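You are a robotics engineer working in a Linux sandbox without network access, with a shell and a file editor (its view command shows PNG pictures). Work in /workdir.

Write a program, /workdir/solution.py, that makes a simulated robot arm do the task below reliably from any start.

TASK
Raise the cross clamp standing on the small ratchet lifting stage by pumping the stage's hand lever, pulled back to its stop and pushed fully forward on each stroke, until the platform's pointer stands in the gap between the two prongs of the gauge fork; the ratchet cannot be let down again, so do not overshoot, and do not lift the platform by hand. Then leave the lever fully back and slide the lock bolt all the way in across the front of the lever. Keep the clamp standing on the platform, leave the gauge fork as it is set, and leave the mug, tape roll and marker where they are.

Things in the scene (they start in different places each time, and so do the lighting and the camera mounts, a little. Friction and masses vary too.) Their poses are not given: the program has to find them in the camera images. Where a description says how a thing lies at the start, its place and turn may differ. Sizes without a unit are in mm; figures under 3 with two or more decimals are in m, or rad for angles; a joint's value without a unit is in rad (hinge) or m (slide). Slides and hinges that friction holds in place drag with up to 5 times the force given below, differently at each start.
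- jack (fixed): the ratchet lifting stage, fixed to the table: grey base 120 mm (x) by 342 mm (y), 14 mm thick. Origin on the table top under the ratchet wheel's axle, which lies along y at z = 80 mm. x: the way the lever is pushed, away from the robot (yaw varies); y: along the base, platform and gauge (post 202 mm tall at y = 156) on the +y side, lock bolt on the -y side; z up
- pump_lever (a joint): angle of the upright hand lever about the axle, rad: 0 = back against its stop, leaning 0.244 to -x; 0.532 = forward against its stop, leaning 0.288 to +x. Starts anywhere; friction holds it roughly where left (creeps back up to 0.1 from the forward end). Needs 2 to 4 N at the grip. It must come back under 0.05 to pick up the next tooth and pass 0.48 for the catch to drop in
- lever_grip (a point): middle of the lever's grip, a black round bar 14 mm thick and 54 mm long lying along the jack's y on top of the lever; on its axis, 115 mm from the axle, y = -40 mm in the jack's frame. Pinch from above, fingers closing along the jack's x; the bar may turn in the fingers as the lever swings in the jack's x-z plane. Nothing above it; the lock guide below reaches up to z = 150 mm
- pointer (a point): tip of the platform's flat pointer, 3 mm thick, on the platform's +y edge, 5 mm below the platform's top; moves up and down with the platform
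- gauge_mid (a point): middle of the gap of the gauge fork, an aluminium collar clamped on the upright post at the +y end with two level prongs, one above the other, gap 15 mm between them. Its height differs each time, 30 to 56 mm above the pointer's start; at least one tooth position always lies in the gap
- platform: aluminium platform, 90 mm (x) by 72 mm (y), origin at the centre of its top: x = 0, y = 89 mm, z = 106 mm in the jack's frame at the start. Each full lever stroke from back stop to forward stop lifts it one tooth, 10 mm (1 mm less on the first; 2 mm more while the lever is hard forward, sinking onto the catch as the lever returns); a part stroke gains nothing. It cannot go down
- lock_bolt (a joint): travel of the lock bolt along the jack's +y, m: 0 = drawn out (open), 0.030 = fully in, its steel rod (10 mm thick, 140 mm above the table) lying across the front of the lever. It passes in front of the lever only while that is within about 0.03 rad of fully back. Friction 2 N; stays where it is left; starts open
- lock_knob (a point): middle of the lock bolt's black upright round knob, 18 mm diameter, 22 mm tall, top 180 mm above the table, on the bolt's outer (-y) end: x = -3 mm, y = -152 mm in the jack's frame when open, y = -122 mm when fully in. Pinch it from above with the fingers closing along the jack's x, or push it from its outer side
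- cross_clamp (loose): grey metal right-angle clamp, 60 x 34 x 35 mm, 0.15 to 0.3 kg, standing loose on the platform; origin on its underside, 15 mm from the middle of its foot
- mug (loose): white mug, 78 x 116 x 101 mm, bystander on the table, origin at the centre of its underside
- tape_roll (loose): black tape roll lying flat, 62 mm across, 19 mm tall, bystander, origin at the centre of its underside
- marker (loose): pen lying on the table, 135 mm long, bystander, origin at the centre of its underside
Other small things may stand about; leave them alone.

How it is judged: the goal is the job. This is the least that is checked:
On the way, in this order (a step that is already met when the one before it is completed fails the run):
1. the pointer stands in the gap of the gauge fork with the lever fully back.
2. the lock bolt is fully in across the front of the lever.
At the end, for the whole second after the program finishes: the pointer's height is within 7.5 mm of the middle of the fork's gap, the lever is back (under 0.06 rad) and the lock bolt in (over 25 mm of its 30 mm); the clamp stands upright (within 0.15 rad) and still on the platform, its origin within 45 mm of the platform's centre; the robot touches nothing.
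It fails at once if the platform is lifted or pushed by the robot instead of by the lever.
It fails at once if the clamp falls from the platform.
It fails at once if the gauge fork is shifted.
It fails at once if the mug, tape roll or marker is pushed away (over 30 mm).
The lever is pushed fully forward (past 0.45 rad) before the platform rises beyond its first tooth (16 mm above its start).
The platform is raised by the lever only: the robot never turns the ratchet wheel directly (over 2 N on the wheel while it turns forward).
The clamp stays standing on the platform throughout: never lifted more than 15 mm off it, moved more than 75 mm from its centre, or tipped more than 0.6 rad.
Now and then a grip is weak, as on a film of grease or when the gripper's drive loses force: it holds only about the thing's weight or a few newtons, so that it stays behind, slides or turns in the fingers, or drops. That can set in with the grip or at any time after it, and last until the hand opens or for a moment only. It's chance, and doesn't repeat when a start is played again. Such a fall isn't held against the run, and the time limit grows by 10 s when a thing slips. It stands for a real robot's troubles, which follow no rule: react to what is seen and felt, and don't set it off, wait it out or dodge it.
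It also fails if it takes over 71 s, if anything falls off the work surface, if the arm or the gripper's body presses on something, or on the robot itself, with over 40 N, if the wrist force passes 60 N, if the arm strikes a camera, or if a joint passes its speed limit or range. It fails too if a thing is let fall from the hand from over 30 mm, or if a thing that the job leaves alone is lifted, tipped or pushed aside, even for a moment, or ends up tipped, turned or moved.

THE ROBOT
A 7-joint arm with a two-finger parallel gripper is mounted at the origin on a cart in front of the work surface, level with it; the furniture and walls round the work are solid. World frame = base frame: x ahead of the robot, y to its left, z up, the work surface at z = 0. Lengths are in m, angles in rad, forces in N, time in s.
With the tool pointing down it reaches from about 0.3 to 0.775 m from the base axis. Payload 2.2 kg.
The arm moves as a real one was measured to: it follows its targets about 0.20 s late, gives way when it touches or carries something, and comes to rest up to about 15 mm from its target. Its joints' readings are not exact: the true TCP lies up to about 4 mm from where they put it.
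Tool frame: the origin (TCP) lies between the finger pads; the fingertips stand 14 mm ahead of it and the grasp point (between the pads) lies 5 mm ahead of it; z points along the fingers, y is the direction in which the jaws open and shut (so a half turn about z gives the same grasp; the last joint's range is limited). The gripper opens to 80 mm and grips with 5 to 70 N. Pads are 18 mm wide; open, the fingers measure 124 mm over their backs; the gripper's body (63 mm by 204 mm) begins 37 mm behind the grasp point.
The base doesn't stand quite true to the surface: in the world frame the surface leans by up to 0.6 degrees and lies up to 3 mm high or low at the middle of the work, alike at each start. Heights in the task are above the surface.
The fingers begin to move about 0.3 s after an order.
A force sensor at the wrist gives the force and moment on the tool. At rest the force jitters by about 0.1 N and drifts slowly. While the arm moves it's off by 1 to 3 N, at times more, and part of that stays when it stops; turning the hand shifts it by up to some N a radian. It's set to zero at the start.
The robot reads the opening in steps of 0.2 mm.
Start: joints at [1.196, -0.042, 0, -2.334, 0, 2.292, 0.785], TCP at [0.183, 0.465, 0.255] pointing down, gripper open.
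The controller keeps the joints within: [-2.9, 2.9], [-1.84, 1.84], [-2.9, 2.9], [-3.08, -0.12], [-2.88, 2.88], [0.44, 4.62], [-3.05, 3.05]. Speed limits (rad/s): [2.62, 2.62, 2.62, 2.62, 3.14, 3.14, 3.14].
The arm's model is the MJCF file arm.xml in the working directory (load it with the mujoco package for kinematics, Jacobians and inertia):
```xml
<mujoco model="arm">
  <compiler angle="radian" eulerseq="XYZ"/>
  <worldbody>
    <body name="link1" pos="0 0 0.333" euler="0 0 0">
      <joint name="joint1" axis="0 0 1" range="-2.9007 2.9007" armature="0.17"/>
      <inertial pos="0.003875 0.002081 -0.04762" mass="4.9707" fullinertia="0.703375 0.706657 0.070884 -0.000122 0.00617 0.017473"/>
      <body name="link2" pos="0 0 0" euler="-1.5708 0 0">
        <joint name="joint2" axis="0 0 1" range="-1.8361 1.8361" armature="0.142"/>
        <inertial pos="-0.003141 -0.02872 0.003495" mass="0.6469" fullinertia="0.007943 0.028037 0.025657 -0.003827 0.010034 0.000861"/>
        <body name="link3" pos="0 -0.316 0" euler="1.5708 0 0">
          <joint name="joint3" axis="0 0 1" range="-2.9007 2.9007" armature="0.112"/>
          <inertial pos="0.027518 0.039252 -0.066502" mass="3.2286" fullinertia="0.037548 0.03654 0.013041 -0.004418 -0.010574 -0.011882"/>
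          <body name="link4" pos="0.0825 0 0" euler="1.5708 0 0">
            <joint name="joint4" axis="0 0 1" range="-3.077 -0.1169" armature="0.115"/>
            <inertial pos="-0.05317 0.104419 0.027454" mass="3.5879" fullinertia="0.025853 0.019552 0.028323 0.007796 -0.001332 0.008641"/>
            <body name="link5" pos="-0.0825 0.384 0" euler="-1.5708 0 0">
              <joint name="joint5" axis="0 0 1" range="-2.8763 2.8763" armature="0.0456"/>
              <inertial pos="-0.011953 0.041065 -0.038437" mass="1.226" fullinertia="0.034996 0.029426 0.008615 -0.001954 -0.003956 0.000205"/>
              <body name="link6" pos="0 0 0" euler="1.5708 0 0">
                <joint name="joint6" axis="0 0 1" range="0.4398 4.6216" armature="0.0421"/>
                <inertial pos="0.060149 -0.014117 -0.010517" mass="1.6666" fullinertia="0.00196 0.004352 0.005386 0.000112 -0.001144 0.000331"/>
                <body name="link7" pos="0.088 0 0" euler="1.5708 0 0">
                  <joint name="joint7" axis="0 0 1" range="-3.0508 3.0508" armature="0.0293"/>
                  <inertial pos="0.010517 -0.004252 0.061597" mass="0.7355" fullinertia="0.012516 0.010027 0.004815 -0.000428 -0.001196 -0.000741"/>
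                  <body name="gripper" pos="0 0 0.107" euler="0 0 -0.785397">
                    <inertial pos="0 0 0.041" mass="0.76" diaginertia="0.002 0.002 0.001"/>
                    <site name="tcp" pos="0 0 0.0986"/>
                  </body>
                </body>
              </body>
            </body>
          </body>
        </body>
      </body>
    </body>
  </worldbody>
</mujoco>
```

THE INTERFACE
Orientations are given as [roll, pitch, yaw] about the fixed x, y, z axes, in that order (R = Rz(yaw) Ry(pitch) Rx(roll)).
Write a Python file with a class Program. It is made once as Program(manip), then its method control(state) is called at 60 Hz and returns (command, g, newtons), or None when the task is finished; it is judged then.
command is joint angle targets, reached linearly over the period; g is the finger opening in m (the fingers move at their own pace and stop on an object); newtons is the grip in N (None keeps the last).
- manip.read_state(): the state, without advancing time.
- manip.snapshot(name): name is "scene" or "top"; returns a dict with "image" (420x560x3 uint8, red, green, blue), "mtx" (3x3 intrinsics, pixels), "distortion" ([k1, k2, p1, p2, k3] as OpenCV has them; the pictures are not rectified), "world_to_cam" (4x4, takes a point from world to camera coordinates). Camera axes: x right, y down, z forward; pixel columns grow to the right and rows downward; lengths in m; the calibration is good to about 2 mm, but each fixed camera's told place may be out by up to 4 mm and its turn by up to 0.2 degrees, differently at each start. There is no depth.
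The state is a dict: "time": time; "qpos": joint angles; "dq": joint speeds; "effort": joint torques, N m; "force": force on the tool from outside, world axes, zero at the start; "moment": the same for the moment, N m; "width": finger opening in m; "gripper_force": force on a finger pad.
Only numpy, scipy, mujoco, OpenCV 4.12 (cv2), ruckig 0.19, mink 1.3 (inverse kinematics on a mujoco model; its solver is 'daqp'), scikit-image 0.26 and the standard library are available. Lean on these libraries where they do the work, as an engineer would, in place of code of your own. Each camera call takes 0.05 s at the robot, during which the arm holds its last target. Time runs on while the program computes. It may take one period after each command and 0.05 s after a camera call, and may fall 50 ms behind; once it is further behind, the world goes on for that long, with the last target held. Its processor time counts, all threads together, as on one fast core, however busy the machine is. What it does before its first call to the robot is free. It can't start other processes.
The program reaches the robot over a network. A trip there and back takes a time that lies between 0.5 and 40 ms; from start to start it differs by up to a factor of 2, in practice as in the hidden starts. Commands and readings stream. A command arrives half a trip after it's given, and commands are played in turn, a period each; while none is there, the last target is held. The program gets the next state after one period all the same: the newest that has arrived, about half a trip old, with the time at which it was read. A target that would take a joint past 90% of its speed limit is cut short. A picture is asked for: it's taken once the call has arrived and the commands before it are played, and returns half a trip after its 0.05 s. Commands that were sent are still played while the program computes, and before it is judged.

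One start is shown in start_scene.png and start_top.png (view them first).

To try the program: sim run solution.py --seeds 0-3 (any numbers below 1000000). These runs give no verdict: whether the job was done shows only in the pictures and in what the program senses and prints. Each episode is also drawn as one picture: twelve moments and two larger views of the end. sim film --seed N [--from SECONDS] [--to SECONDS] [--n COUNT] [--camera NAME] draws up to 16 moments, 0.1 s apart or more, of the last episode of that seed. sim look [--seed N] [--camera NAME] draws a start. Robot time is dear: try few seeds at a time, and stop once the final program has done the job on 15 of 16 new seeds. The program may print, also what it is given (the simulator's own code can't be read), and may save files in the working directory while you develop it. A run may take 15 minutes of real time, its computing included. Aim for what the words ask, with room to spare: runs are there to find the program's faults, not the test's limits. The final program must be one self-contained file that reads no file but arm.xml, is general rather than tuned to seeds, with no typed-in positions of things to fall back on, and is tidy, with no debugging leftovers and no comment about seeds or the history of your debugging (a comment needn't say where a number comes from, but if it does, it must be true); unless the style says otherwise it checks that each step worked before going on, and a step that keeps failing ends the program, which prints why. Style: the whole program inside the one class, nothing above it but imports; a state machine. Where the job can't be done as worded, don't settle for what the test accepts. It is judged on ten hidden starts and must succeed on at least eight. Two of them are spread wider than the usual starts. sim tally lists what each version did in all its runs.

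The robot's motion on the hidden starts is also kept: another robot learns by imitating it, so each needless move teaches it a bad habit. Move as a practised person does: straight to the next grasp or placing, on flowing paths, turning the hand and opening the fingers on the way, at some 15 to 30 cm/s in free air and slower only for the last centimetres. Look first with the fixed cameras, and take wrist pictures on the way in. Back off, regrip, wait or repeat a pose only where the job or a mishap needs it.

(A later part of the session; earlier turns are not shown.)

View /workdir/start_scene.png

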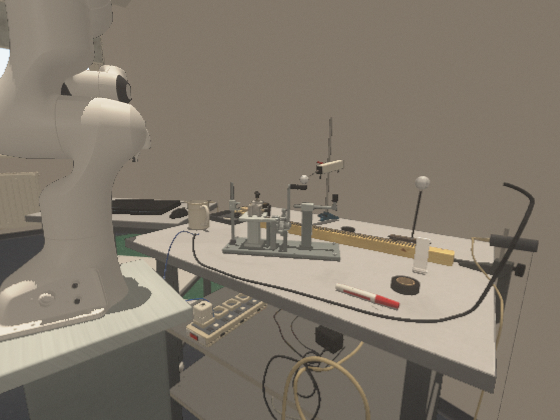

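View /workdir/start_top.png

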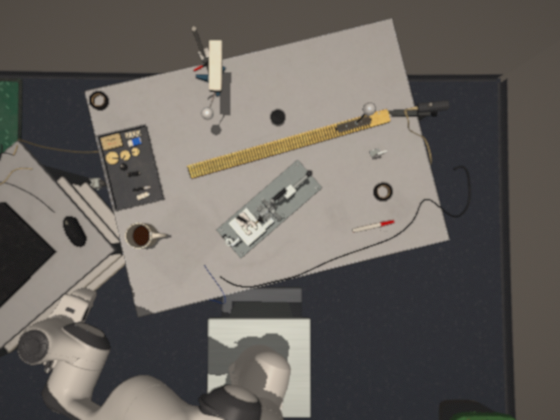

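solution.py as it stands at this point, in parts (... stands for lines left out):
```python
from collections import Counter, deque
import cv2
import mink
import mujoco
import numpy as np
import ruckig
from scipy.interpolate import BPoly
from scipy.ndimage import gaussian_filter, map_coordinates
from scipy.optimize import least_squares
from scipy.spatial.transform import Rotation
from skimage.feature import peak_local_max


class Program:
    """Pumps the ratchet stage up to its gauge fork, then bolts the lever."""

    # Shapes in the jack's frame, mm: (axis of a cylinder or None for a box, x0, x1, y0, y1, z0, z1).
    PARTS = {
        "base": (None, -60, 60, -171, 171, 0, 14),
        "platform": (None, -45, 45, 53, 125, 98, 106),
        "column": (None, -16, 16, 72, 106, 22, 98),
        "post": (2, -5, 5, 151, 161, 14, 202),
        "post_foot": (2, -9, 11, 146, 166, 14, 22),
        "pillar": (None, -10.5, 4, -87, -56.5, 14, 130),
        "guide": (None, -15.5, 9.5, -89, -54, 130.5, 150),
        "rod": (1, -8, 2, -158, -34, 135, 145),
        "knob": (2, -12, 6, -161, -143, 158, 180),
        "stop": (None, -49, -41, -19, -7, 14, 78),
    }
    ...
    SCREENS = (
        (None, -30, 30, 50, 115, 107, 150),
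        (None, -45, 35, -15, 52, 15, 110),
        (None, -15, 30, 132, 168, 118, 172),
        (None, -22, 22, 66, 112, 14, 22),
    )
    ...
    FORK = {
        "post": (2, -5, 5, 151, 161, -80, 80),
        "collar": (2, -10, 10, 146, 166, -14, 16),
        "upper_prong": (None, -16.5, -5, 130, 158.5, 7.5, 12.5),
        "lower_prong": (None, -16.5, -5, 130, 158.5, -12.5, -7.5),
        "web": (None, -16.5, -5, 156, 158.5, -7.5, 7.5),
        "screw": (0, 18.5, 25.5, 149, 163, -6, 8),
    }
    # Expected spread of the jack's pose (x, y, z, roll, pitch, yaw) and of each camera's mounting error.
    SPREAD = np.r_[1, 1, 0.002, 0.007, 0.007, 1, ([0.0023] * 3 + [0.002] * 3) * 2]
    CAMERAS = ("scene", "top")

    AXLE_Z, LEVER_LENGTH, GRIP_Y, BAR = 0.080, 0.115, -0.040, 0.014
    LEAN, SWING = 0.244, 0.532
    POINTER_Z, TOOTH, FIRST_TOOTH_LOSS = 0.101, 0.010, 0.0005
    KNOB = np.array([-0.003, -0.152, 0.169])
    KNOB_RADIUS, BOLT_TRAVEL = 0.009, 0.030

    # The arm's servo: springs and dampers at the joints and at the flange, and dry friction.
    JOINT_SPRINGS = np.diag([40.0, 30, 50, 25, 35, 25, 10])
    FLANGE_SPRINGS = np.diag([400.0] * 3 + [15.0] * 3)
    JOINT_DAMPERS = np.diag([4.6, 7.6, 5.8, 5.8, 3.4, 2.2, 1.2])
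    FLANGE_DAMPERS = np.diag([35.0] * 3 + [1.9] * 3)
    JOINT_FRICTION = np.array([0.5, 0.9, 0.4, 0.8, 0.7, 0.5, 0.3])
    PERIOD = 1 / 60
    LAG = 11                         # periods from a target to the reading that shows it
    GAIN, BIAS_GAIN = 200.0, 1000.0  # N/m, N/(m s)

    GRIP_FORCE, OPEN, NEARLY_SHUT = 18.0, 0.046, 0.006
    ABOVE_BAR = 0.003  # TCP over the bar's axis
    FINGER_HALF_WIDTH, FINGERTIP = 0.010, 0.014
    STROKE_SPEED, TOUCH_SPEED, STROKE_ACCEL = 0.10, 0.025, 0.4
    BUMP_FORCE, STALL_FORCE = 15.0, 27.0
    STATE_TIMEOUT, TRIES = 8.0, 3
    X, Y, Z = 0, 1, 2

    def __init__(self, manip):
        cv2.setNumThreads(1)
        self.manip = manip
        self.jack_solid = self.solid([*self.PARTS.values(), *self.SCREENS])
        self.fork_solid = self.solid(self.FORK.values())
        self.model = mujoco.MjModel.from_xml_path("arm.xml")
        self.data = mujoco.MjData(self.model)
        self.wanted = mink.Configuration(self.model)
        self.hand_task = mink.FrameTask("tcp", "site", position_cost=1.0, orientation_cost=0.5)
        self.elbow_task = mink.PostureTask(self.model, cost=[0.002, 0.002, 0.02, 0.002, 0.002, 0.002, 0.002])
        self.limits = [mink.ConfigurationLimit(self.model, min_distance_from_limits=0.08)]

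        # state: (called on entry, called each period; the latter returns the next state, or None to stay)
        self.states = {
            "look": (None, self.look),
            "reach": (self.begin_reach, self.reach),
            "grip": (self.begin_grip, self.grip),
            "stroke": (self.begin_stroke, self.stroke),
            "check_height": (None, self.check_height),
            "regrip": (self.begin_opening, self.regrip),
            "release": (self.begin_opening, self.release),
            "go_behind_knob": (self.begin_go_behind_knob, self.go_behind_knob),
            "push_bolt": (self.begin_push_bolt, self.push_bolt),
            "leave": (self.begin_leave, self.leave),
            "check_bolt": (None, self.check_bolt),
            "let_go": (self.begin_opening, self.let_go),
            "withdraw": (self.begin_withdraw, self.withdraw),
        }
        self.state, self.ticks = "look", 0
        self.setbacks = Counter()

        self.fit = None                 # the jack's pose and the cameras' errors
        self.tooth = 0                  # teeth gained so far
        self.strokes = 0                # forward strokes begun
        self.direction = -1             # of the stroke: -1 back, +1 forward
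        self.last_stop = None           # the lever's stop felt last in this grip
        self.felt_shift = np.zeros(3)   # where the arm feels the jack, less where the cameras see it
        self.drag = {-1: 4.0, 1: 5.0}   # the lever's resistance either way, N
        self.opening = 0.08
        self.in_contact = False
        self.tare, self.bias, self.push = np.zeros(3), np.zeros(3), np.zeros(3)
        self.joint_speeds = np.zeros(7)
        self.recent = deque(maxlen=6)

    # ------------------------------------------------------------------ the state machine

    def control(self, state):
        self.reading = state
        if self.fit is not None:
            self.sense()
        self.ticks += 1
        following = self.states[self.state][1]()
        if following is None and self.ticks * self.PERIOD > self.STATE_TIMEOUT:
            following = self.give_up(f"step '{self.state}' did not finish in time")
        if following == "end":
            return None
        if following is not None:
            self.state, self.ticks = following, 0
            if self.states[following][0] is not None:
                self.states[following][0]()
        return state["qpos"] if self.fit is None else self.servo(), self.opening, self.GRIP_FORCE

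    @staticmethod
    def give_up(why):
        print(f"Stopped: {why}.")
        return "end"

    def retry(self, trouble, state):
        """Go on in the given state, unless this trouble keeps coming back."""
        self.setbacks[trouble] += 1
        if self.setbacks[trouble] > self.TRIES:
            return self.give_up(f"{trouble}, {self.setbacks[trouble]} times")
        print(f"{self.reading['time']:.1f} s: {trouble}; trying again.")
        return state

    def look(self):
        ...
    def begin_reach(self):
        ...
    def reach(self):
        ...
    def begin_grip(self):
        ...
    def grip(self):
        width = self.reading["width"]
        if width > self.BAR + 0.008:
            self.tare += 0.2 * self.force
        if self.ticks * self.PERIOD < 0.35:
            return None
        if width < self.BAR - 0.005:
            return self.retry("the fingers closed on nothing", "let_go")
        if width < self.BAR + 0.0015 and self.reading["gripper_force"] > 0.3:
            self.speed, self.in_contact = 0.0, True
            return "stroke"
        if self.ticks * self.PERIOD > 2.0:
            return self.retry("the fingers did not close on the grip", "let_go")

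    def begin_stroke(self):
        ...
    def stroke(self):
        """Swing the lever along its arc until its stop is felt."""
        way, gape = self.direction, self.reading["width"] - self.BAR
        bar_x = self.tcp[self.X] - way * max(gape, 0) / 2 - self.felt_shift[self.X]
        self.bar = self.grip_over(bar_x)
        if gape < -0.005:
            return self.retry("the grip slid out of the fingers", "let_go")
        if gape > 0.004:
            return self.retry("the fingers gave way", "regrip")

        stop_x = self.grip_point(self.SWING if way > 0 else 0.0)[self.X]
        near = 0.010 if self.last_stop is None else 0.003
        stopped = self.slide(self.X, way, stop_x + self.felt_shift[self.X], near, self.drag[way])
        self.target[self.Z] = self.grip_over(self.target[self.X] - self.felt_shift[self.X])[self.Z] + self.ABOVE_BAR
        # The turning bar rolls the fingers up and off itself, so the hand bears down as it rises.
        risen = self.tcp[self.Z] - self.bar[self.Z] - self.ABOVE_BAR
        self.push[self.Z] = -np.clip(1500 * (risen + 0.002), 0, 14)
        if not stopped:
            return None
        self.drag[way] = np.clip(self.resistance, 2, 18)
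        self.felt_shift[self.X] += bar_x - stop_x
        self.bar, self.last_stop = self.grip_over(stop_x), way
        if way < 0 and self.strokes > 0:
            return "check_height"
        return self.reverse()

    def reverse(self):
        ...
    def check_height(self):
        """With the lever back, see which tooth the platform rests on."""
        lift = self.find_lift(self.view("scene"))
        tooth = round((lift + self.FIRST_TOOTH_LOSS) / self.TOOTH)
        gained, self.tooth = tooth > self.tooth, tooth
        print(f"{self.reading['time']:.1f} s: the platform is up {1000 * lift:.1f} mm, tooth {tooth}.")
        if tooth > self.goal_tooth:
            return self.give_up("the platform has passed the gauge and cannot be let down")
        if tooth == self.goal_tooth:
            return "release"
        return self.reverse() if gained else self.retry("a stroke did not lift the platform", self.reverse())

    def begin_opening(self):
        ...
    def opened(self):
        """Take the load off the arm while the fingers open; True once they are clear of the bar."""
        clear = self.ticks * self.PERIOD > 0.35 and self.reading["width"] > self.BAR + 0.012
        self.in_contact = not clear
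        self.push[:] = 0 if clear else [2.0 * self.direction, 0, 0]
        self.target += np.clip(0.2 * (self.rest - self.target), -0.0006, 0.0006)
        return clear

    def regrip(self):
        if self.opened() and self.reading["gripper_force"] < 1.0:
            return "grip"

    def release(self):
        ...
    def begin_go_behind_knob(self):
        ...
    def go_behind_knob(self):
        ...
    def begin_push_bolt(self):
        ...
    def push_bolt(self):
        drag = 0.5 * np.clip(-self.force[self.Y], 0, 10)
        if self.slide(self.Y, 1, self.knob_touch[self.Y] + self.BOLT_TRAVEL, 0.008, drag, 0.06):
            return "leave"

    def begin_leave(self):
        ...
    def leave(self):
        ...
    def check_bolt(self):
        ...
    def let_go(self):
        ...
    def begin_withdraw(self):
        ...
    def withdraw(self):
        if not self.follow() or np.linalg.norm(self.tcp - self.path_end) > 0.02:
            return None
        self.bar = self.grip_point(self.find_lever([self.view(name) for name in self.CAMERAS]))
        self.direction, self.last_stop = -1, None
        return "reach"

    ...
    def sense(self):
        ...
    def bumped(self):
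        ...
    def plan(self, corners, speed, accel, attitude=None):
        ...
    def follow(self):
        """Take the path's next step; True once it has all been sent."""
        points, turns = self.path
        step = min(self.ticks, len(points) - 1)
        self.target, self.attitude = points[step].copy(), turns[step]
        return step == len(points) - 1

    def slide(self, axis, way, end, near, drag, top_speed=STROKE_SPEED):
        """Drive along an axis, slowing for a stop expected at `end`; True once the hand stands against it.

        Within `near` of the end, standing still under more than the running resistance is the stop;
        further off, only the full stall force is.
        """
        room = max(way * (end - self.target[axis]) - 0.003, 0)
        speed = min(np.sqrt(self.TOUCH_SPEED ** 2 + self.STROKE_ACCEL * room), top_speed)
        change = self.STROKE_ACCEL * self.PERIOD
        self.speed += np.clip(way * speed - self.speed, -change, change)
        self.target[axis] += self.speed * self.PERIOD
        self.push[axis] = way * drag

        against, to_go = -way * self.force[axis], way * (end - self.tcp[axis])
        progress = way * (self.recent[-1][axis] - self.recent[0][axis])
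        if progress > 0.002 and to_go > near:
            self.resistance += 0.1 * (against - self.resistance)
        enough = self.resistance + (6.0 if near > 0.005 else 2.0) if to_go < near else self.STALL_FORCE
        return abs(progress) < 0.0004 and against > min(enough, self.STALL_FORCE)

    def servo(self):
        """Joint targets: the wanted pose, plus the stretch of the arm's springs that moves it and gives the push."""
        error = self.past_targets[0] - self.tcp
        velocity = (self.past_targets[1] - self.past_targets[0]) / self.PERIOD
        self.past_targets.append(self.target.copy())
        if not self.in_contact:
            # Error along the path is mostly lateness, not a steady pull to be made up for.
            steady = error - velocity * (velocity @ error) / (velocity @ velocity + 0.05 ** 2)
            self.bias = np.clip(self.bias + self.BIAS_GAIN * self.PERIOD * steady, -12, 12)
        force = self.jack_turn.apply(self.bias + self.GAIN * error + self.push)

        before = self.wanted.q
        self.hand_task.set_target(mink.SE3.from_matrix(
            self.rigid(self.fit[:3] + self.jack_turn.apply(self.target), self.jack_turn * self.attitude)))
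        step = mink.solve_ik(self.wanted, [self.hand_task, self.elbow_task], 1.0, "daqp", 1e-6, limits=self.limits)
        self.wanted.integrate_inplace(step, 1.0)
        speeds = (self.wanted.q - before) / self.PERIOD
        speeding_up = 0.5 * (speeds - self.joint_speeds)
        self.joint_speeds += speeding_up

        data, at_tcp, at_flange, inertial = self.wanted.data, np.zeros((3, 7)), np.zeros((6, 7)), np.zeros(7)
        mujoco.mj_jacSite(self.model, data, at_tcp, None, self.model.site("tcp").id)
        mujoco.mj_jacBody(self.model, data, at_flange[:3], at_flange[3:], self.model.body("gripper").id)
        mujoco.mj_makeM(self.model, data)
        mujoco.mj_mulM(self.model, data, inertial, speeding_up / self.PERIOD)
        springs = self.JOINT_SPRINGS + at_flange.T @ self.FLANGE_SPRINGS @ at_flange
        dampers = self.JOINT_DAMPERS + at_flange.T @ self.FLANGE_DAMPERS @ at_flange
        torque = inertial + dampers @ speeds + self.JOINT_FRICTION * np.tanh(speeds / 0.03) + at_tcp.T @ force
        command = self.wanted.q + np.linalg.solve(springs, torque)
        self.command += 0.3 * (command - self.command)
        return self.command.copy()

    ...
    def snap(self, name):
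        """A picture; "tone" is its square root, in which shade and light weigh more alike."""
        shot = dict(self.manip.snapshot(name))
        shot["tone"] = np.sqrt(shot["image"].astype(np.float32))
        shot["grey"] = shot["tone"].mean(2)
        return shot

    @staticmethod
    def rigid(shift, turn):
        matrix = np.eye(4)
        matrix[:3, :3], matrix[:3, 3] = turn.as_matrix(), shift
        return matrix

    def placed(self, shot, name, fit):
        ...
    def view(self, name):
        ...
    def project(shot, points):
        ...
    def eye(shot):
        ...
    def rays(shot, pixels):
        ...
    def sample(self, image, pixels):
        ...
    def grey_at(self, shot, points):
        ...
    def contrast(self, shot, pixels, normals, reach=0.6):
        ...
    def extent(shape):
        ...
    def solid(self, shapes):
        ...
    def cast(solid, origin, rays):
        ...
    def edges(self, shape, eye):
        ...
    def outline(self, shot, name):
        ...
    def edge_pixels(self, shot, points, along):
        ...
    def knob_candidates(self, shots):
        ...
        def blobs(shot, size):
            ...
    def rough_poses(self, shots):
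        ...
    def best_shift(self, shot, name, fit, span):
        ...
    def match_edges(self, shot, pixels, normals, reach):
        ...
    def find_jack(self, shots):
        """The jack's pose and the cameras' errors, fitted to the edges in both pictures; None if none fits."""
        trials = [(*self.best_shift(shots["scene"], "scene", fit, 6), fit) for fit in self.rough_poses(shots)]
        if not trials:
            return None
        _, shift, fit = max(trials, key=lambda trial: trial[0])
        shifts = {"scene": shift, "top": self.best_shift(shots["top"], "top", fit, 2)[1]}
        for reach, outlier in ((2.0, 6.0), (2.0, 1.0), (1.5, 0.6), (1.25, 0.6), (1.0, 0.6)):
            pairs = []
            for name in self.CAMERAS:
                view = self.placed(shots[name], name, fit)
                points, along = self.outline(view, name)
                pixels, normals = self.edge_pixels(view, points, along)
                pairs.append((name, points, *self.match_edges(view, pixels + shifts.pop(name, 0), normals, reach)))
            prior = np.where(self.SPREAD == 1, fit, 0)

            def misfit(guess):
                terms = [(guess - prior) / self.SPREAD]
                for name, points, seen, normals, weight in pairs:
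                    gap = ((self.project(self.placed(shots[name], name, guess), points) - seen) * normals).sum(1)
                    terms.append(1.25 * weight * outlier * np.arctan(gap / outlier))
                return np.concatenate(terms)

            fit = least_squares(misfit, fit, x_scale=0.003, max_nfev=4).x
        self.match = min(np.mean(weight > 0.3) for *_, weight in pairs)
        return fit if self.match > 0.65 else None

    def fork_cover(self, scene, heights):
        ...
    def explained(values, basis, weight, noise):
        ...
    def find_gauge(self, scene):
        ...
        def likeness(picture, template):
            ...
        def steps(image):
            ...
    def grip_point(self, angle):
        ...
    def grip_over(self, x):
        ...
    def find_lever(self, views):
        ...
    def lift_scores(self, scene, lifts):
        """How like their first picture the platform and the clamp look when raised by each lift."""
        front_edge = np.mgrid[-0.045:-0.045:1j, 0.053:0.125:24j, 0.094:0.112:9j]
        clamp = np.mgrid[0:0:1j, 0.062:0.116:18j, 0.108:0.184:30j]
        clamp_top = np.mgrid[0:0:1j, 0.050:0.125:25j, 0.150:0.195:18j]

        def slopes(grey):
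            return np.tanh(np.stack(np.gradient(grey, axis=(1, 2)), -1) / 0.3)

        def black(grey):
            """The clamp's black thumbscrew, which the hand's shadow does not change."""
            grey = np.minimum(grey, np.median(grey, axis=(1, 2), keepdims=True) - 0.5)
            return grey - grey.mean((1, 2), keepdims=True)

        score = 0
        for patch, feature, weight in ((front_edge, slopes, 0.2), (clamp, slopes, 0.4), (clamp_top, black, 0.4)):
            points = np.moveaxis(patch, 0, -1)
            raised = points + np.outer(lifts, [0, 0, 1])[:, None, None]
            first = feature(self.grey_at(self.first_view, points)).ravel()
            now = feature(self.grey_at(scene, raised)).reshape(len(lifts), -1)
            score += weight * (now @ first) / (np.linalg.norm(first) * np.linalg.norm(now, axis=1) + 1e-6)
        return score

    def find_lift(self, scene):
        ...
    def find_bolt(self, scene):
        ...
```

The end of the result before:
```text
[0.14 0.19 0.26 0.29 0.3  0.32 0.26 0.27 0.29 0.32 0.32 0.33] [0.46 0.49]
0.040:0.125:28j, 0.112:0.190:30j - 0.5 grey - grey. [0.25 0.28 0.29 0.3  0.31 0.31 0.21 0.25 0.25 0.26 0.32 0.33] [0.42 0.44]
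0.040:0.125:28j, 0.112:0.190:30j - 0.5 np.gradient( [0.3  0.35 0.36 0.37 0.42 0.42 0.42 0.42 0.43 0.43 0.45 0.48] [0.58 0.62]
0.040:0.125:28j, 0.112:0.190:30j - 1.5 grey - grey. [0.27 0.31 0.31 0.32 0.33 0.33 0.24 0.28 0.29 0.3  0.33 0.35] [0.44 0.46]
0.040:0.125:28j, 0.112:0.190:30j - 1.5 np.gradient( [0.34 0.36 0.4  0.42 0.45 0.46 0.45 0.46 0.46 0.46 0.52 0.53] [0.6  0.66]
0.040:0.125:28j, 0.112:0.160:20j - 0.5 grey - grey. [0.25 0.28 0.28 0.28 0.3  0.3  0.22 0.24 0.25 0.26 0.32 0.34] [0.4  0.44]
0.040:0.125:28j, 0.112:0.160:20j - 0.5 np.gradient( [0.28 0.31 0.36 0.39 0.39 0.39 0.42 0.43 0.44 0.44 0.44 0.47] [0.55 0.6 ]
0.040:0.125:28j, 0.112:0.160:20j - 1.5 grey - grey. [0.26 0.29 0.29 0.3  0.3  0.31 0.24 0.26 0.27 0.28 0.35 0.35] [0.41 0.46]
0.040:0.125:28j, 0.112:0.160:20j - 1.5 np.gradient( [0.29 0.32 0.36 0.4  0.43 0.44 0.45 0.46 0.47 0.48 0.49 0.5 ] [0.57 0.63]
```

```bash
cd /workdir; export OMP_NUM_THREADS=1 OPENBLAS_NUM_THREADS=1
python - <<'E'
s=open('solution.py').read()
def rep(a,b):
    global s
    assert s.count(a)==1,a
    s=s.replace(a,b)
rep('clamp_top = np.mgrid[0:0:1j, 0.050:0.125:25j, 0.150:0.195:18j]','screws = np.mgrid[0:0:1j, 0.040:0.125:28j, 0.112:0.190:30j]')
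rep('(clamp_top, black','(screws, black')
rep('''            """The clamp's black thumbscrew, which the hand's shadow does not change."""
            grey = np.minimum(grey, np.median(grey, axis=(1, 2), keepdims=True) - 0.5)
            return grey - grey.mean((1, 2), keepdims=True)
''','''            """Edges of the clamp's black thumbscrews, which the hand's shadow leaves as they are."""
            return np.gradient(np.minimum(grey, np.median(grey, axis=(1, 2), keepdims=True) - 1.5), axis=2)
''')
rep('''        self.match = min(np.mean(weight > 0.3) for *_, weight in pairs)
        return fit if self.match > 0.65 else None''','''        matched = min(np.mean(weight > 0.3) for *_, weight in pairs)
        return fit if matched > 0.65 else None''')
rep('''        if width > self.BAR + 0.008:
            self.tare += 0.2 * self.force
        if self.ticks * self.PERIOD < 0.35:
            return None
''','''        if self.elapsed() < self.FINGER_DELAY:
            if self.reading["gripper_force"] < 0.3:
                self.tare += 0.2 * self.force
            return None
''')
s=s.replace("self.ticks * self.PERIOD > 0.35","self.elapsed() > self.FINGER_DELAY").replace("self.ticks * self.PERIOD >","self.elapsed() >")
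rep('''    @staticmethod
    def give_up''','''    def elapsed(self):
        return self.ticks * self.PERIOD

    @staticmethod
    def give_up''')
rep('''        if self.opened() and self.reading["gripper_force"] < 1.0:''','''        """Open, centre on the bar and close again; the stroke then goes on from there."""
        if self.opened() and (self.reading["gripper_force"] < 1.0 or self.elapsed() > 1.0):''')
rep("    ABOVE_BAR = 0.003  # TCP over the bar's axis\n","    FINGER_DELAY = 0.35\n    ABOVE_BAR = 0.003  # the TCP over the bar's axis\n")
rep("BUMP_FORCE, STALL_FORCE = 15.0, 27.0","BUMP_FORCE, HEAVY_FORCE, STALL_FORCE = 15.0, 17.0, 27.0")
rep("STATE_TIMEOUT, TRIES = 8.0, 3","STATE_TIMEOUT, RETRIES, LAST_RETRY = 8.0, 3, 55.0")
rep('''        if self.setbacks[trouble] > self.TRIES:
            return self.give_up(f"{trouble}, {self.setbacks[trouble]} times")
''','''        if self.setbacks[trouble] > self.RETRIES:
            return self.give_up(f"{trouble}, {self.setbacks[trouble]} times")
        if self.reading["time"] > self.LAST_RETRY:
            return self.give_up(f"{trouble}, and no time is left to try again")
''')
rep('''        return self.reverse() if gained else self.retry("a stroke did not lift the platform", self.reverse())''','''        following = self.reverse()
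        return following if gained else self.retry("a stroke did not lift the platform", following)''')
a=s.index("    def slide(");b=s.index("    def servo(")
s=s[:a]+'''    def slide(self, axis, way, end, drag, top_speed, end_known=False):
        """Drive along an axis, slowing for a stop expected at `end`; True once the hand stands against it.

        Near the end, standing still under more than the running resistance is the stop; further off, only the
        full stall force is. An end that was only seen, not yet felt, gets a wider window and a firmer press.
        """
        near, extra = (0.003, 2.0) if end_known else (0.009, 6.0)
        against, to_go = -way * self.force[axis], way * (end - self.tcp[axis])
        room = max(way * (end - self.target[axis]) - 0.003, 0) if against < self.HEAVY_FORCE else 0
        speed = min(np.sqrt(self.TOUCH_SPEED ** 2 + self.SLIDE_ACCEL * room), top_speed)
        change = self.SLIDE_ACCEL * self.PERIOD
        self.speed += np.clip(way * speed - self.speed, -change, change)
        self.target[axis] += self.speed * self.PERIOD
        self.push[axis] = way * drag

        progress = way * (self.recent[-1][axis] - self.recent[0][axis])
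        if progress > 0.0015 and to_go > near:
            self.resistance += 0.1 * (against - self.resistance)
        enough = min(self.resistance + extra, self.STALL_FORCE) if to_go < near else self.STALL_FORCE
        return abs(progress) < 0.0004 and against > enough

'''+s[b:]
rep("STROKE_SPEED, TOUCH_SPEED, STROKE_ACCEL = 0.10, 0.025, 0.4","STROKE_SPEED, BOLT_SPEED, TOUCH_SPEED, SLIDE_ACCEL = 0.10, 0.06, 0.025, 0.4")
rep('''        near = 0.010 if self.last_stop is None else 0.003
        stopped = self.slide(self.X, way, stop_x + self.felt_shift[self.X], near, self.drag[way])
''','''        stopped = self.slide(self.X, way, stop_x + self.felt_shift[self.X], self.drag[way], self.STROKE_SPEED,
                             self.stop_felt)
''')
rep("self.bar, self.last_stop = self.grip_over(stop_x), way","self.bar, self.stop_felt = self.grip_over(stop_x), True")
rep("self.direction, self.last_stop = -1, None","self.direction, self.stop_felt = -1, False")
rep("self.BOLT_TRAVEL, 0.008, drag, 0.06)","self.BOLT_TRAVEL, drag, self.BOLT_SPEED)")
a=s.index("        self.fit = None   ");b=s.index("    # ------------------------------------------------------------------ the state machine")
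s=s[:a]+'''        # The jack.
        self.fit = None                 # its pose and the cameras' errors
        self.felt_shift = np.zeros(3)   # where the arm feels it, less where the cameras see it
        self.tooth = 0                  # teeth gained
        self.strokes = 0                # forward strokes begun
        self.direction = -1             # of the stroke: -1 back, +1 forward
        self.stop_felt = False          # one of the lever's stops has been felt since the hand came down on it
        self.drag = {-1: 4.0, 1: 5.0}   # the lever's resistance either way, N

        # The hand.
        self.opening = 0.08
        self.in_contact = False
        self.speed = self.resistance = 0.0
        self.tare = np.zeros(3)         # the force sensor's offset
        self.bias = np.zeros(3)         # force that holds the free arm on its path
        self.push = np.zeros(3)         # force to put on the work
        self.joint_speeds = np.zeros(7)
        self.recent = deque(maxlen=6)   # the last readings of the TCP

'''+s[b:]
rep('''    """Pumps the ratchet stage up to its gauge fork, then bolts the lever."""''','''    """Pumps the ratchet stage up to its gauge fork, then bolts the lever.

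    look > reach > grip > stroke (back, forward, back) > check_height, with more strokes until the pointer is in
    the gap > release > go_behind_knob > push_bolt > leave > check_bolt.
    A grip that gives way is renewed on the spot (regrip); after other mishaps the hand withdraws and comes again.
    """''')
rep('''    AXLE_Z, LEVER''','''    # The mechanism, m and rad.
    AXLE_Z, LEVER''')
rep('''    GRIP_FORCE, OPEN''','''    # The hand and its moves.
    GRIP_FORCE, OPEN''')
rep("LAG = 11                         # periods","LAG = 11  # periods")
open('solution.py','w').write(s)
E
python - <<'E'
import pickle,numpy as np
log,_,_=pickle.load(open('/workdir/data/r6.pkl','rb'));c=np.array([l['cmd'] for l in log[:-1]]);a=abs(np.diff(c,2,axis=0))*3600;tg=np.array([l['tag'] for l in log[1:-2]])
for t in np.unique(tg):x=a[tg==t];print(t,x.max(0).round(),np.sqrt((x**2).mean(0)).round(1),x.max(1).argmax(),len(x))
E
sed -n 1,400p solution.py; awk 'length>120' solution.py
```

```text
check_height [14. 58.  2. 58.  0. 15. 18.] [14.4 57.7  1.9 58.2  0.  15.4 17.9] 0 3
go_behind_knob [ 2.  5.  1.  6.  0. 11.  2.] [0.6 1.5 0.2 1.9 0.1 1.8 0.8] 64 102
grip [0. 1. 0. 0. 0. 1. 0.] [0.  0.1 0.  0.  0.  0.3 0. ] 0 40
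leave [24. 61.  5. 51.  7. 21. 28.] [ 5.1 15.   0.9 10.3  0.9  4.9  5. ] 29 69
push_bolt [ 9. 12.  9. 16.  8.  8.  9.] [1.4 1.7 1.1 2.5 1.  1.3 1.4] 0 102
reach [1. 3. 0. 2. 0. 2. 2.] [0.6 0.8 0.1 0.8 0.1 0.5 1.1] 88 192
release [15. 57.  2. 63.  3. 11. 19.] [ 4.2 14.1  0.5 17.3  0.7  3.2  4.9] 0 29
stroke+ [14. 51. 14. 43. 11. 51. 12.] [1.  6.7 1.4 4.3 1.2 5.6 1.3] 175 257
stroke- [13. 38.  9. 59.  9. 28. 11.] [1.3 5.  0.9 6.1 0.9 3.9 1.1] 179 353
from collections import Counter, deque

import cv2
import mink
import mujoco
import numpy as np
import ruckig
from scipy.interpolate import BPoly
from scipy.ndimage import gaussian_filter, map_coordinates
from scipy.optimize import least_squares
from scipy.spatial.transform import Rotation
from skimage.feature import peak_local_max


class Program:
    """Pumps the ratchet stage up to its gauge fork, then bolts the lever.

    look > reach > grip > stroke (back, forward, back) > check_height, with more strokes until the pointer is in
    the gap > release > go_behind_knob > push_bolt > leave > check_bolt.
    A grip that gives way is renewed on the spot (regrip); after other mishaps the hand withdraws and comes again.
    """

    # Shapes in the jack's frame, mm: (axis of a cylinder or None for a box, x0, x1, y0, y1, z0, z1).
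    PARTS = {
        "base": (None, -60, 60, -171, 171, 0, 14),
        "platform": (None, -45, 45, 53, 125, 98, 106),
        "column": (None, -16, 16, 72, 106, 22, 98),
        "post": (2, -5, 5, 151, 161, 14, 202),
        "post_foot": (2, -9, 11, 146, 166, 14, 22),
        "pillar": (None, -10.5, 4, -87, -56.5, 14, 130),
        "guide": (None, -15.5, 9.5, -89, -54, 130.5, 150),
        "rod": (1, -8, 2, -158, -34, 135, 145),
        "knob": (2, -12, 6, -161, -143, 158, 180),
        "stop": (None, -49, -41, -19, -7, 14, 78),
    }
    # Room taken by the clamp, the gearing, the fork and the column's foot: no edges are sought behind it.
    SCREENS = (
        (None, -30, 30, 50, 115, 107, 150),
        (None, -45, 35, -15, 52, 15, 110),
        (None, -15, 30, 132, 168, 118, 172),
        (None, -22, 22, 66, 112, 14, 22),
    )
    # The gauge, with z measured from the middle of its gap.
    FORK = {
        "post": (2, -5, 5, 151, 161, -80, 80),
        "collar": (2, -10, 10, 146, 166, -14, 16),
        "upper_prong": (None, -16.5, -5, 130, 158.5, 7.5, 12.5),
        "lower_prong": (None, -16.5, -5, 130, 158.5, -12.5, -7.5),
        "web": (None, -16.5, -5, 156, 158.5, -7.5, 7.5),
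        "screw": (0, 18.5, 25.5, 149, 163, -6, 8),
    }
    # Expected spread of the jack's pose (x, y, z, roll, pitch, yaw) and of each camera's mounting error.
    SPREAD = np.r_[1, 1, 0.002, 0.007, 0.007, 1, ([0.0023] * 3 + [0.002] * 3) * 2]
    CAMERAS = ("scene", "top")

    # The mechanism, m and rad.
    AXLE_Z, LEVER_LENGTH, GRIP_Y, BAR = 0.080, 0.115, -0.040, 0.014
    LEAN, SWING = 0.244, 0.532
    POINTER_Z, TOOTH, FIRST_TOOTH_LOSS = 0.101, 0.010, 0.0005
    KNOB = np.array([-0.003, -0.152, 0.169])
    KNOB_RADIUS, BOLT_TRAVEL = 0.009, 0.030

    # The arm's servo: springs and dampers at the joints and at the flange, and dry friction.
    JOINT_SPRINGS = np.diag([40.0, 30, 50, 25, 35, 25, 10])
    FLANGE_SPRINGS = np.diag([400.0] * 3 + [15.0] * 3)
    JOINT_DAMPERS = np.diag([4.6, 7.6, 5.8, 5.8, 3.4, 2.2, 1.2])
    FLANGE_DAMPERS = np.diag([35.0] * 3 + [1.9] * 3)
    JOINT_FRICTION = np.array([0.5, 0.9, 0.4, 0.8, 0.7, 0.5, 0.3])
    PERIOD = 1 / 60
    LAG = 11  # periods from a target to the reading that shows it
    GAIN, BIAS_GAIN = 200.0, 1000.0  # N/m, N/(m s)

    # The hand and its moves.
    GRIP_FORCE, OPEN, NEARLY_SHUT = 18.0, 0.046, 0.006
    FINGER_DELAY = 0.35
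    ABOVE_BAR = 0.003  # the TCP over the bar's axis
    FINGER_HALF_WIDTH, FINGERTIP = 0.010, 0.014
    STROKE_SPEED, BOLT_SPEED, TOUCH_SPEED, SLIDE_ACCEL = 0.10, 0.06, 0.025, 0.4
    BUMP_FORCE, HEAVY_FORCE, STALL_FORCE = 15.0, 17.0, 27.0
    STATE_TIMEOUT, RETRIES, LAST_RETRY = 8.0, 3, 55.0
    X, Y, Z = 0, 1, 2

    def __init__(self, manip):
        cv2.setNumThreads(1)
        self.manip = manip
        self.jack_solid = self.solid([*self.PARTS.values(), *self.SCREENS])
        self.fork_solid = self.solid(self.FORK.values())
        self.model = mujoco.MjModel.from_xml_path("arm.xml")
        self.data = mujoco.MjData(self.model)
        self.wanted = mink.Configuration(self.model)
        self.hand_task = mink.FrameTask("tcp", "site", position_cost=1.0, orientation_cost=0.5)
        self.elbow_task = mink.PostureTask(self.model, cost=[0.002, 0.002, 0.02, 0.002, 0.002, 0.002, 0.002])
        self.limits = [mink.ConfigurationLimit(self.model, min_distance_from_limits=0.08)]

        # state: (called on entry, called each period; the latter returns the next state, or None to stay)
        self.states = {
            "look": (None, self.look),
            "reach": (self.begin_reach, self.reach),
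            "grip": (self.begin_grip, self.grip),
            "stroke": (self.begin_stroke, self.stroke),
            "check_height": (None, self.check_height),
            "regrip": (self.begin_opening, self.regrip),
            "release": (self.begin_opening, self.release),
            "go_behind_knob": (self.begin_go_behind_knob, self.go_behind_knob),
            "push_bolt": (self.begin_push_bolt, self.push_bolt),
            "leave": (self.begin_leave, self.leave),
            "check_bolt": (None, self.check_bolt),
            "let_go": (self.begin_opening, self.let_go),
            "withdraw": (self.begin_withdraw, self.withdraw),
        }
        self.state, self.ticks = "look", 0
        self.setbacks = Counter()

        # The jack.
        self.fit = None                 # its pose and the cameras' errors
        self.felt_shift = np.zeros(3)   # where the arm feels it, less where the cameras see it
        self.tooth = 0                  # teeth gained
        self.strokes = 0                # forward strokes begun
        self.direction = -1             # of the stroke: -1 back, +1 forward
        self.stop_felt = False          # one of the lever's stops has been felt since the hand came down on it
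        self.drag = {-1: 4.0, 1: 5.0}   # the lever's resistance either way, N

        # The hand.
        self.opening = 0.08
        self.in_contact = False
        self.speed = self.resistance = 0.0
        self.tare = np.zeros(3)         # the force sensor's offset
        self.bias = np.zeros(3)         # force that holds the free arm on its path
        self.push = np.zeros(3)         # force to put on the work
        self.joint_speeds = np.zeros(7)
        self.recent = deque(maxlen=6)   # the last readings of the TCP

    # ------------------------------------------------------------------ the state machine

    def control(self, state):
        self.reading = state
        if self.fit is not None:
            self.sense()
        self.ticks += 1
        following = self.states[self.state][1]()
        if following is None and self.elapsed() > self.STATE_TIMEOUT:
            following = self.give_up(f"step '{self.state}' did not finish in time")
        if following == "end":
            return None
        if following is not None:
            self.state, self.ticks = following, 0
            if self.states[following][0] is not None:
                self.states[following][0]()
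        return state["qpos"] if self.fit is None else self.servo(), self.opening, self.GRIP_FORCE

    def elapsed(self):
        return self.ticks * self.PERIOD

    @staticmethod
    def give_up(why):
        print(f"Stopped: {why}.")
        return "end"

    def retry(self, trouble, state):
        """Go on in the given state, unless this trouble keeps coming back."""
        self.setbacks[trouble] += 1
        if self.setbacks[trouble] > self.RETRIES:
            return self.give_up(f"{trouble}, {self.setbacks[trouble]} times")
        if self.reading["time"] > self.LAST_RETRY:
            return self.give_up(f"{trouble}, and no time is left to try again")
        print(f"{self.reading['time']:.1f} s: {trouble}; trying again.")
        return state

    def look(self):
        """Find the jack, the lever and the gauge, and choose the tooth that lies nearest the gap's middle."""
        shots = {name: self.snap(name) for name in self.CAMERAS}
        fit = self.find_jack(shots)
        if fit is None:
            return self.retry("the jack was not found", "look")
        views = [self.placed(shots[name], name, fit) for name in self.CAMERAS]
        self.gauge, clarity = self.find_gauge(views[0])
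        if clarity < 0.1:
            return self.retry("the gauge fork could not be read", "look")
        self.goal_tooth = round((self.gauge + self.FIRST_TOOTH_LOSS) / self.TOOTH)
        self.bar = self.grip_point(self.find_lever(views))
        self.fit, self.first_view = fit, views[0]
        print(f"The gap is {1000 * self.gauge:.1f} mm above the pointer: {self.goal_tooth} strokes.")

        self.jack_turn = Rotation.from_euler("xyz", fit[3:6])
        self.wanted.update(self.reading["qpos"])
        self.command = self.wanted.q
        self.elbow_task.set_target(self.reading["qpos"])
        self.sense()
        self.target, self.attitude = self.tcp.copy(), self.hand_turn
        self.past_targets = deque([self.target.copy()] * self.LAG, maxlen=self.LAG)
        self.lookout = self.target.copy()
        return "reach"

    def begin_reach(self):
        """One sweep over the jack that comes down on the grip, with the jaws along the jack's x."""
        self.opening = self.OPEN
        goal = self.bar + self.felt_shift + [0, 0, self.ABOVE_BAR]
        over = goal + [0, 0, 0.11]
        jaws_along_x = [Rotation.from_matrix([[0, way, 0], [way, 0, 0], [0, 0, -1]]) for way in (1, -1)]
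        attitude = min(jaws_along_x, key=lambda turn: (turn * self.attitude.inv()).magnitude())
        self.plan([(self.target + over) / 2, over, goal], 0.28, 0.4, attitude)

    def reach(self):
        sent = self.follow()
        if self.bumped():
            return self.retry("the hand bumped on its way to the lever", "withdraw")
        miss = self.tcp - self.path_end
        if sent and np.all(abs(miss) < [0.008, 0.006, 0.008]):
            return "grip"

    def begin_grip(self):
        self.opening = 0.0

    def grip(self):
        width = self.reading["width"]
        if self.elapsed() < self.FINGER_DELAY:
            if self.reading["gripper_force"] < 0.3:
                self.tare += 0.2 * self.force
            return None
        if width < self.BAR - 0.005:
            return self.retry("the fingers closed on nothing", "let_go")
        if width < self.BAR + 0.0015 and self.reading["gripper_force"] > 0.3:
            self.speed, self.in_contact = 0.0, True
            return "stroke"
        if self.elapsed() > 2.0:
            return self.retry("the fingers did not close on the grip", "let_go")

    def begin_stroke(self):
        self.resistance = self.drag[self.direction]

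    def stroke(self):
        """Swing the lever along its arc until its stop is felt."""
        way, gape = self.direction, self.reading["width"] - self.BAR
        bar_x = self.tcp[self.X] - way * max(gape, 0) / 2 - self.felt_shift[self.X]
        self.bar = self.grip_over(bar_x)
        if gape < -0.005:
            return self.retry("the grip slid out of the fingers", "let_go")
        if gape > 0.004:
            return self.retry("the fingers gave way", "regrip")

        stop_x = self.grip_point(self.SWING if way > 0 else 0.0)[self.X]
        stopped = self.slide(self.X, way, stop_x + self.felt_shift[self.X], self.drag[way], self.STROKE_SPEED,
                             self.stop_felt)
        self.target[self.Z] = self.grip_over(self.target[self.X] - self.felt_shift[self.X])[self.Z] + self.ABOVE_BAR
        # The turning bar rolls the fingers up and off itself, so the hand bears down as it rises.
        risen = self.tcp[self.Z] - self.bar[self.Z] - self.ABOVE_BAR
        self.push[self.Z] = -np.clip(1500 * (risen + 0.002), 0, 14)
        if not stopped:
            return None
        self.drag[way] = np.clip(self.resistance, 2, 18)
        self.felt_shift[self.X] += bar_x - stop_x
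        self.bar, self.stop_felt = self.grip_over(stop_x), True
        if way < 0 and self.strokes > 0:
            return "check_height"
        return self.reverse()

    def reverse(self):
        self.direction = -self.direction
        self.strokes += self.direction > 0
        return "stroke"

    def check_height(self):
        """With the lever back, see which tooth the platform rests on."""
        lift = self.find_lift(self.view("scene"))
        tooth = round((lift + self.FIRST_TOOTH_LOSS) / self.TOOTH)
        gained, self.tooth = tooth > self.tooth, tooth
        print(f"{self.reading['time']:.1f} s: the platform is up {1000 * lift:.1f} mm, tooth {tooth}.")
        if tooth > self.goal_tooth:
            return self.give_up("the platform has passed the gauge and cannot be let down")
        if tooth == self.goal_tooth:
            return "release"
        following = self.reverse()
        return following if gained else self.retry("a stroke did not lift the platform", following)

    def begin_opening(self):
        self.opening, self.in_contact = self.OPEN, True
        self.rest = self.bar + self.felt_shift + [0, 0, self.ABOVE_BAR]

    def opened(self):
        """Take the load off the arm while the fingers open; True once they are clear of the bar."""
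        clear = self.elapsed() > self.FINGER_DELAY and self.reading["width"] > self.BAR + 0.012
        self.in_contact = not clear
        self.push[:] = 0 if clear else [2.0 * self.direction, 0, 0]
        self.target += np.clip(0.2 * (self.rest - self.target), -0.0006, 0.0006)
        return clear

    def regrip(self):
        """Open, centre on the bar and close again; the stroke then goes on from there."""
        if self.opened() and (self.reading["gripper_force"] < 1.0 or self.elapsed() > 1.0):
            return "grip"

    def release(self):
        if self.opened():
            return "go_behind_knob"

    def begin_go_behind_knob(self):
        """Off the grip's free end, over the knob and down on its outer side."""
        self.knob_touch = self.KNOB + self.felt_shift + [0, -self.KNOB_RADIUS - self.FINGER_HALF_WIDTH, 0.008]
        goal = self.knob_touch + [0, -0.012, 0]
        self.plan([self.target + [0, -0.03, 0.03], goal + [0, 0.01, 0.05], goal + [0, -0.012, 0.045], goal], 0.2, 0.35)

    def go_behind_knob(self):
        sent = self.follow()
        if self.tcp[self.Y] < self.GRIP_Y - 0.02:
            self.opening = self.NEARLY_SHUT
        if self.bumped():
            return self.retry("the hand bumped on its way to the knob", "withdraw")
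        if sent and np.all(abs(self.tcp - self.path_end) < [0.004, 0.010, 0.006]):
            return "push_bolt"

    def begin_push_bolt(self):
        self.tare += self.force
        self.speed, self.resistance, self.in_contact = 0.0, 4.0, True

    def push_bolt(self):
        drag = 0.5 * np.clip(-self.force[self.Y], 0, 10)
        if self.slide(self.Y, 1, self.knob_touch[self.Y] + self.BOLT_TRAVEL, drag, self.BOLT_SPEED):
            return "leave"

    def begin_leave(self):
        self.push[:] = 0
        off = self.tcp + [0, -0.014, 0]
        self.plan([off, off, off, off + [0, 0, 0.055]], 0.2, 0.4)

    def leave(self):
        if self.follow() and self.tcp[self.Z] - self.FINGERTIP > self.KNOB[self.Z] + 0.03:
            self.in_contact = False
            return "check_bolt"

    def check_bolt(self):
        travel = self.find_bolt(self.view("scene"))
        if travel < self.BOLT_TRAVEL - 0.006:
            return self.retry("the bolt is not fully in", "withdraw")
        print(f"Done: tooth {self.tooth}, lever back, bolt in {1000 * travel:.0f} mm.")
        return "end"

    def let_go(self):
        if self.opened():
            return "withdraw"

    def begin_withdraw(self):
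        """Up and back to where the arm hides nothing from the cameras."""
        self.push[:], self.in_contact = 0, False
        over = self.target + [0, 0, 0.14]
        self.plan([over, (over + self.lookout) / 2, self.lookout], 0.28, 0.4)

    def withdraw(self):
        if not self.follow() or np.linalg.norm(self.tcp - self.path_end) > 0.02:
            return None
        self.bar = self.grip_point(self.find_lever([self.view(name) for name in self.CAMERAS]))
        self.direction, self.stop_felt = -1, False
        return "reach"

    # ------------------------------------------------------------------ moving, in the jack's frame

    def sense(self):
        self.data.qpos[:] = self.reading["qpos"]
        mujoco.mj_kinematics(self.model, self.data)
        site, to_jack = self.data.site("tcp"), self.jack_turn.inv()
        self.tcp = to_jack.apply(site.xpos - self.fit[:3])
        self.hand_turn = to_jack * Rotation.from_matrix(site.xmat.reshape(3, 3))
        self.force = to_jack.apply(self.reading["force"]) - self.tare
        self.recent.append(self.tcp)

    def bumped(self):
        return np.linalg.norm(self.force) > self.BUMP_FORCE

    def plan(self, corners, speed, accel, attitude=None):
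        """A Bezier curve from the present target, timed by Ruckig; the hand turns on the first three quarters."""
        curve = BPoly(np.array([self.target, *corners])[:, None], [0, 1])
        points = curve(np.linspace(0, 1, 400))
        lengths = np.r_[0, np.cumsum(np.linalg.norm(np.diff(points, axis=0), axis=1))]
        request = ruckig.InputParameter(1)
        request.target_position = [lengths[-1]]
        request.max_velocity, request.max_acceleration, request.max_jerk = [speed], [accel], [5 * accel]
        timing = ruckig.Trajectory(1)
        ruckig.Ruckig(1).calculate(request, timing)
        covered = np.array([timing.at_time(t)[0][0] for t in np.arange(0, timing.duration + self.PERIOD, self.PERIOD)])
        share = np.minimum(covered / (0.75 * lengths[-1]), 1)
        turn = np.zeros(3) if attitude is None else (attitude * self.attitude.inv()).as_rotvec()
        turns = Rotation.from_rotvec(np.outer(share ** 2 * (3 - 2 * share), turn)) * self.attitude
        self.path = np.stack([np.interp(covered, lengths, axis) for axis in points.T], -1), turns
        self.path_end = points[-1]

    def follow(self):
        """Take the path's next step; True once it has all been sent."""
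        points, turns = self.path
        step = min(self.ticks, len(points) - 1)
        self.target, self.attitude = points[step].copy(), turns[step]
        return step == len(points) - 1

    def slide(self, axis, way, end, drag, top_speed, end_known=False):
        """Drive along an axis, slowing for a stop expected at `end`; True once the hand stands against it.

        Near the end, standing still under more than the running resistance is the stop; further off, only the
        full stall force is. An end that was only seen, not yet felt, gets a wider window and a firmer press.
        """
        near, extra = (0.003, 2.0) if end_known else (0.009, 6.0)
        against, to_go = -way * self.force[axis], way * (end - self.tcp[axis])
        room = max(way * (end - self.target[axis]) - 0.003, 0) if against < self.HEAVY_FORCE else 0
        return np.linalg.norm(self.sample(shot["tone"], pixels + step) - self.sample(shot["tone"], pixels - step), axis=-1)
        hit, _, normal = self.cast(self.fork_solid, self.eye(scene) - middle * [0, 0, 1], self.rays(scene, grid + centre))
            (1.0, likeness((grey - gaussian_filter(grey, 1.3)) / 0.35, shaded - gaussian_filter(shaded, (0, 1.3, 1.3)))),
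```

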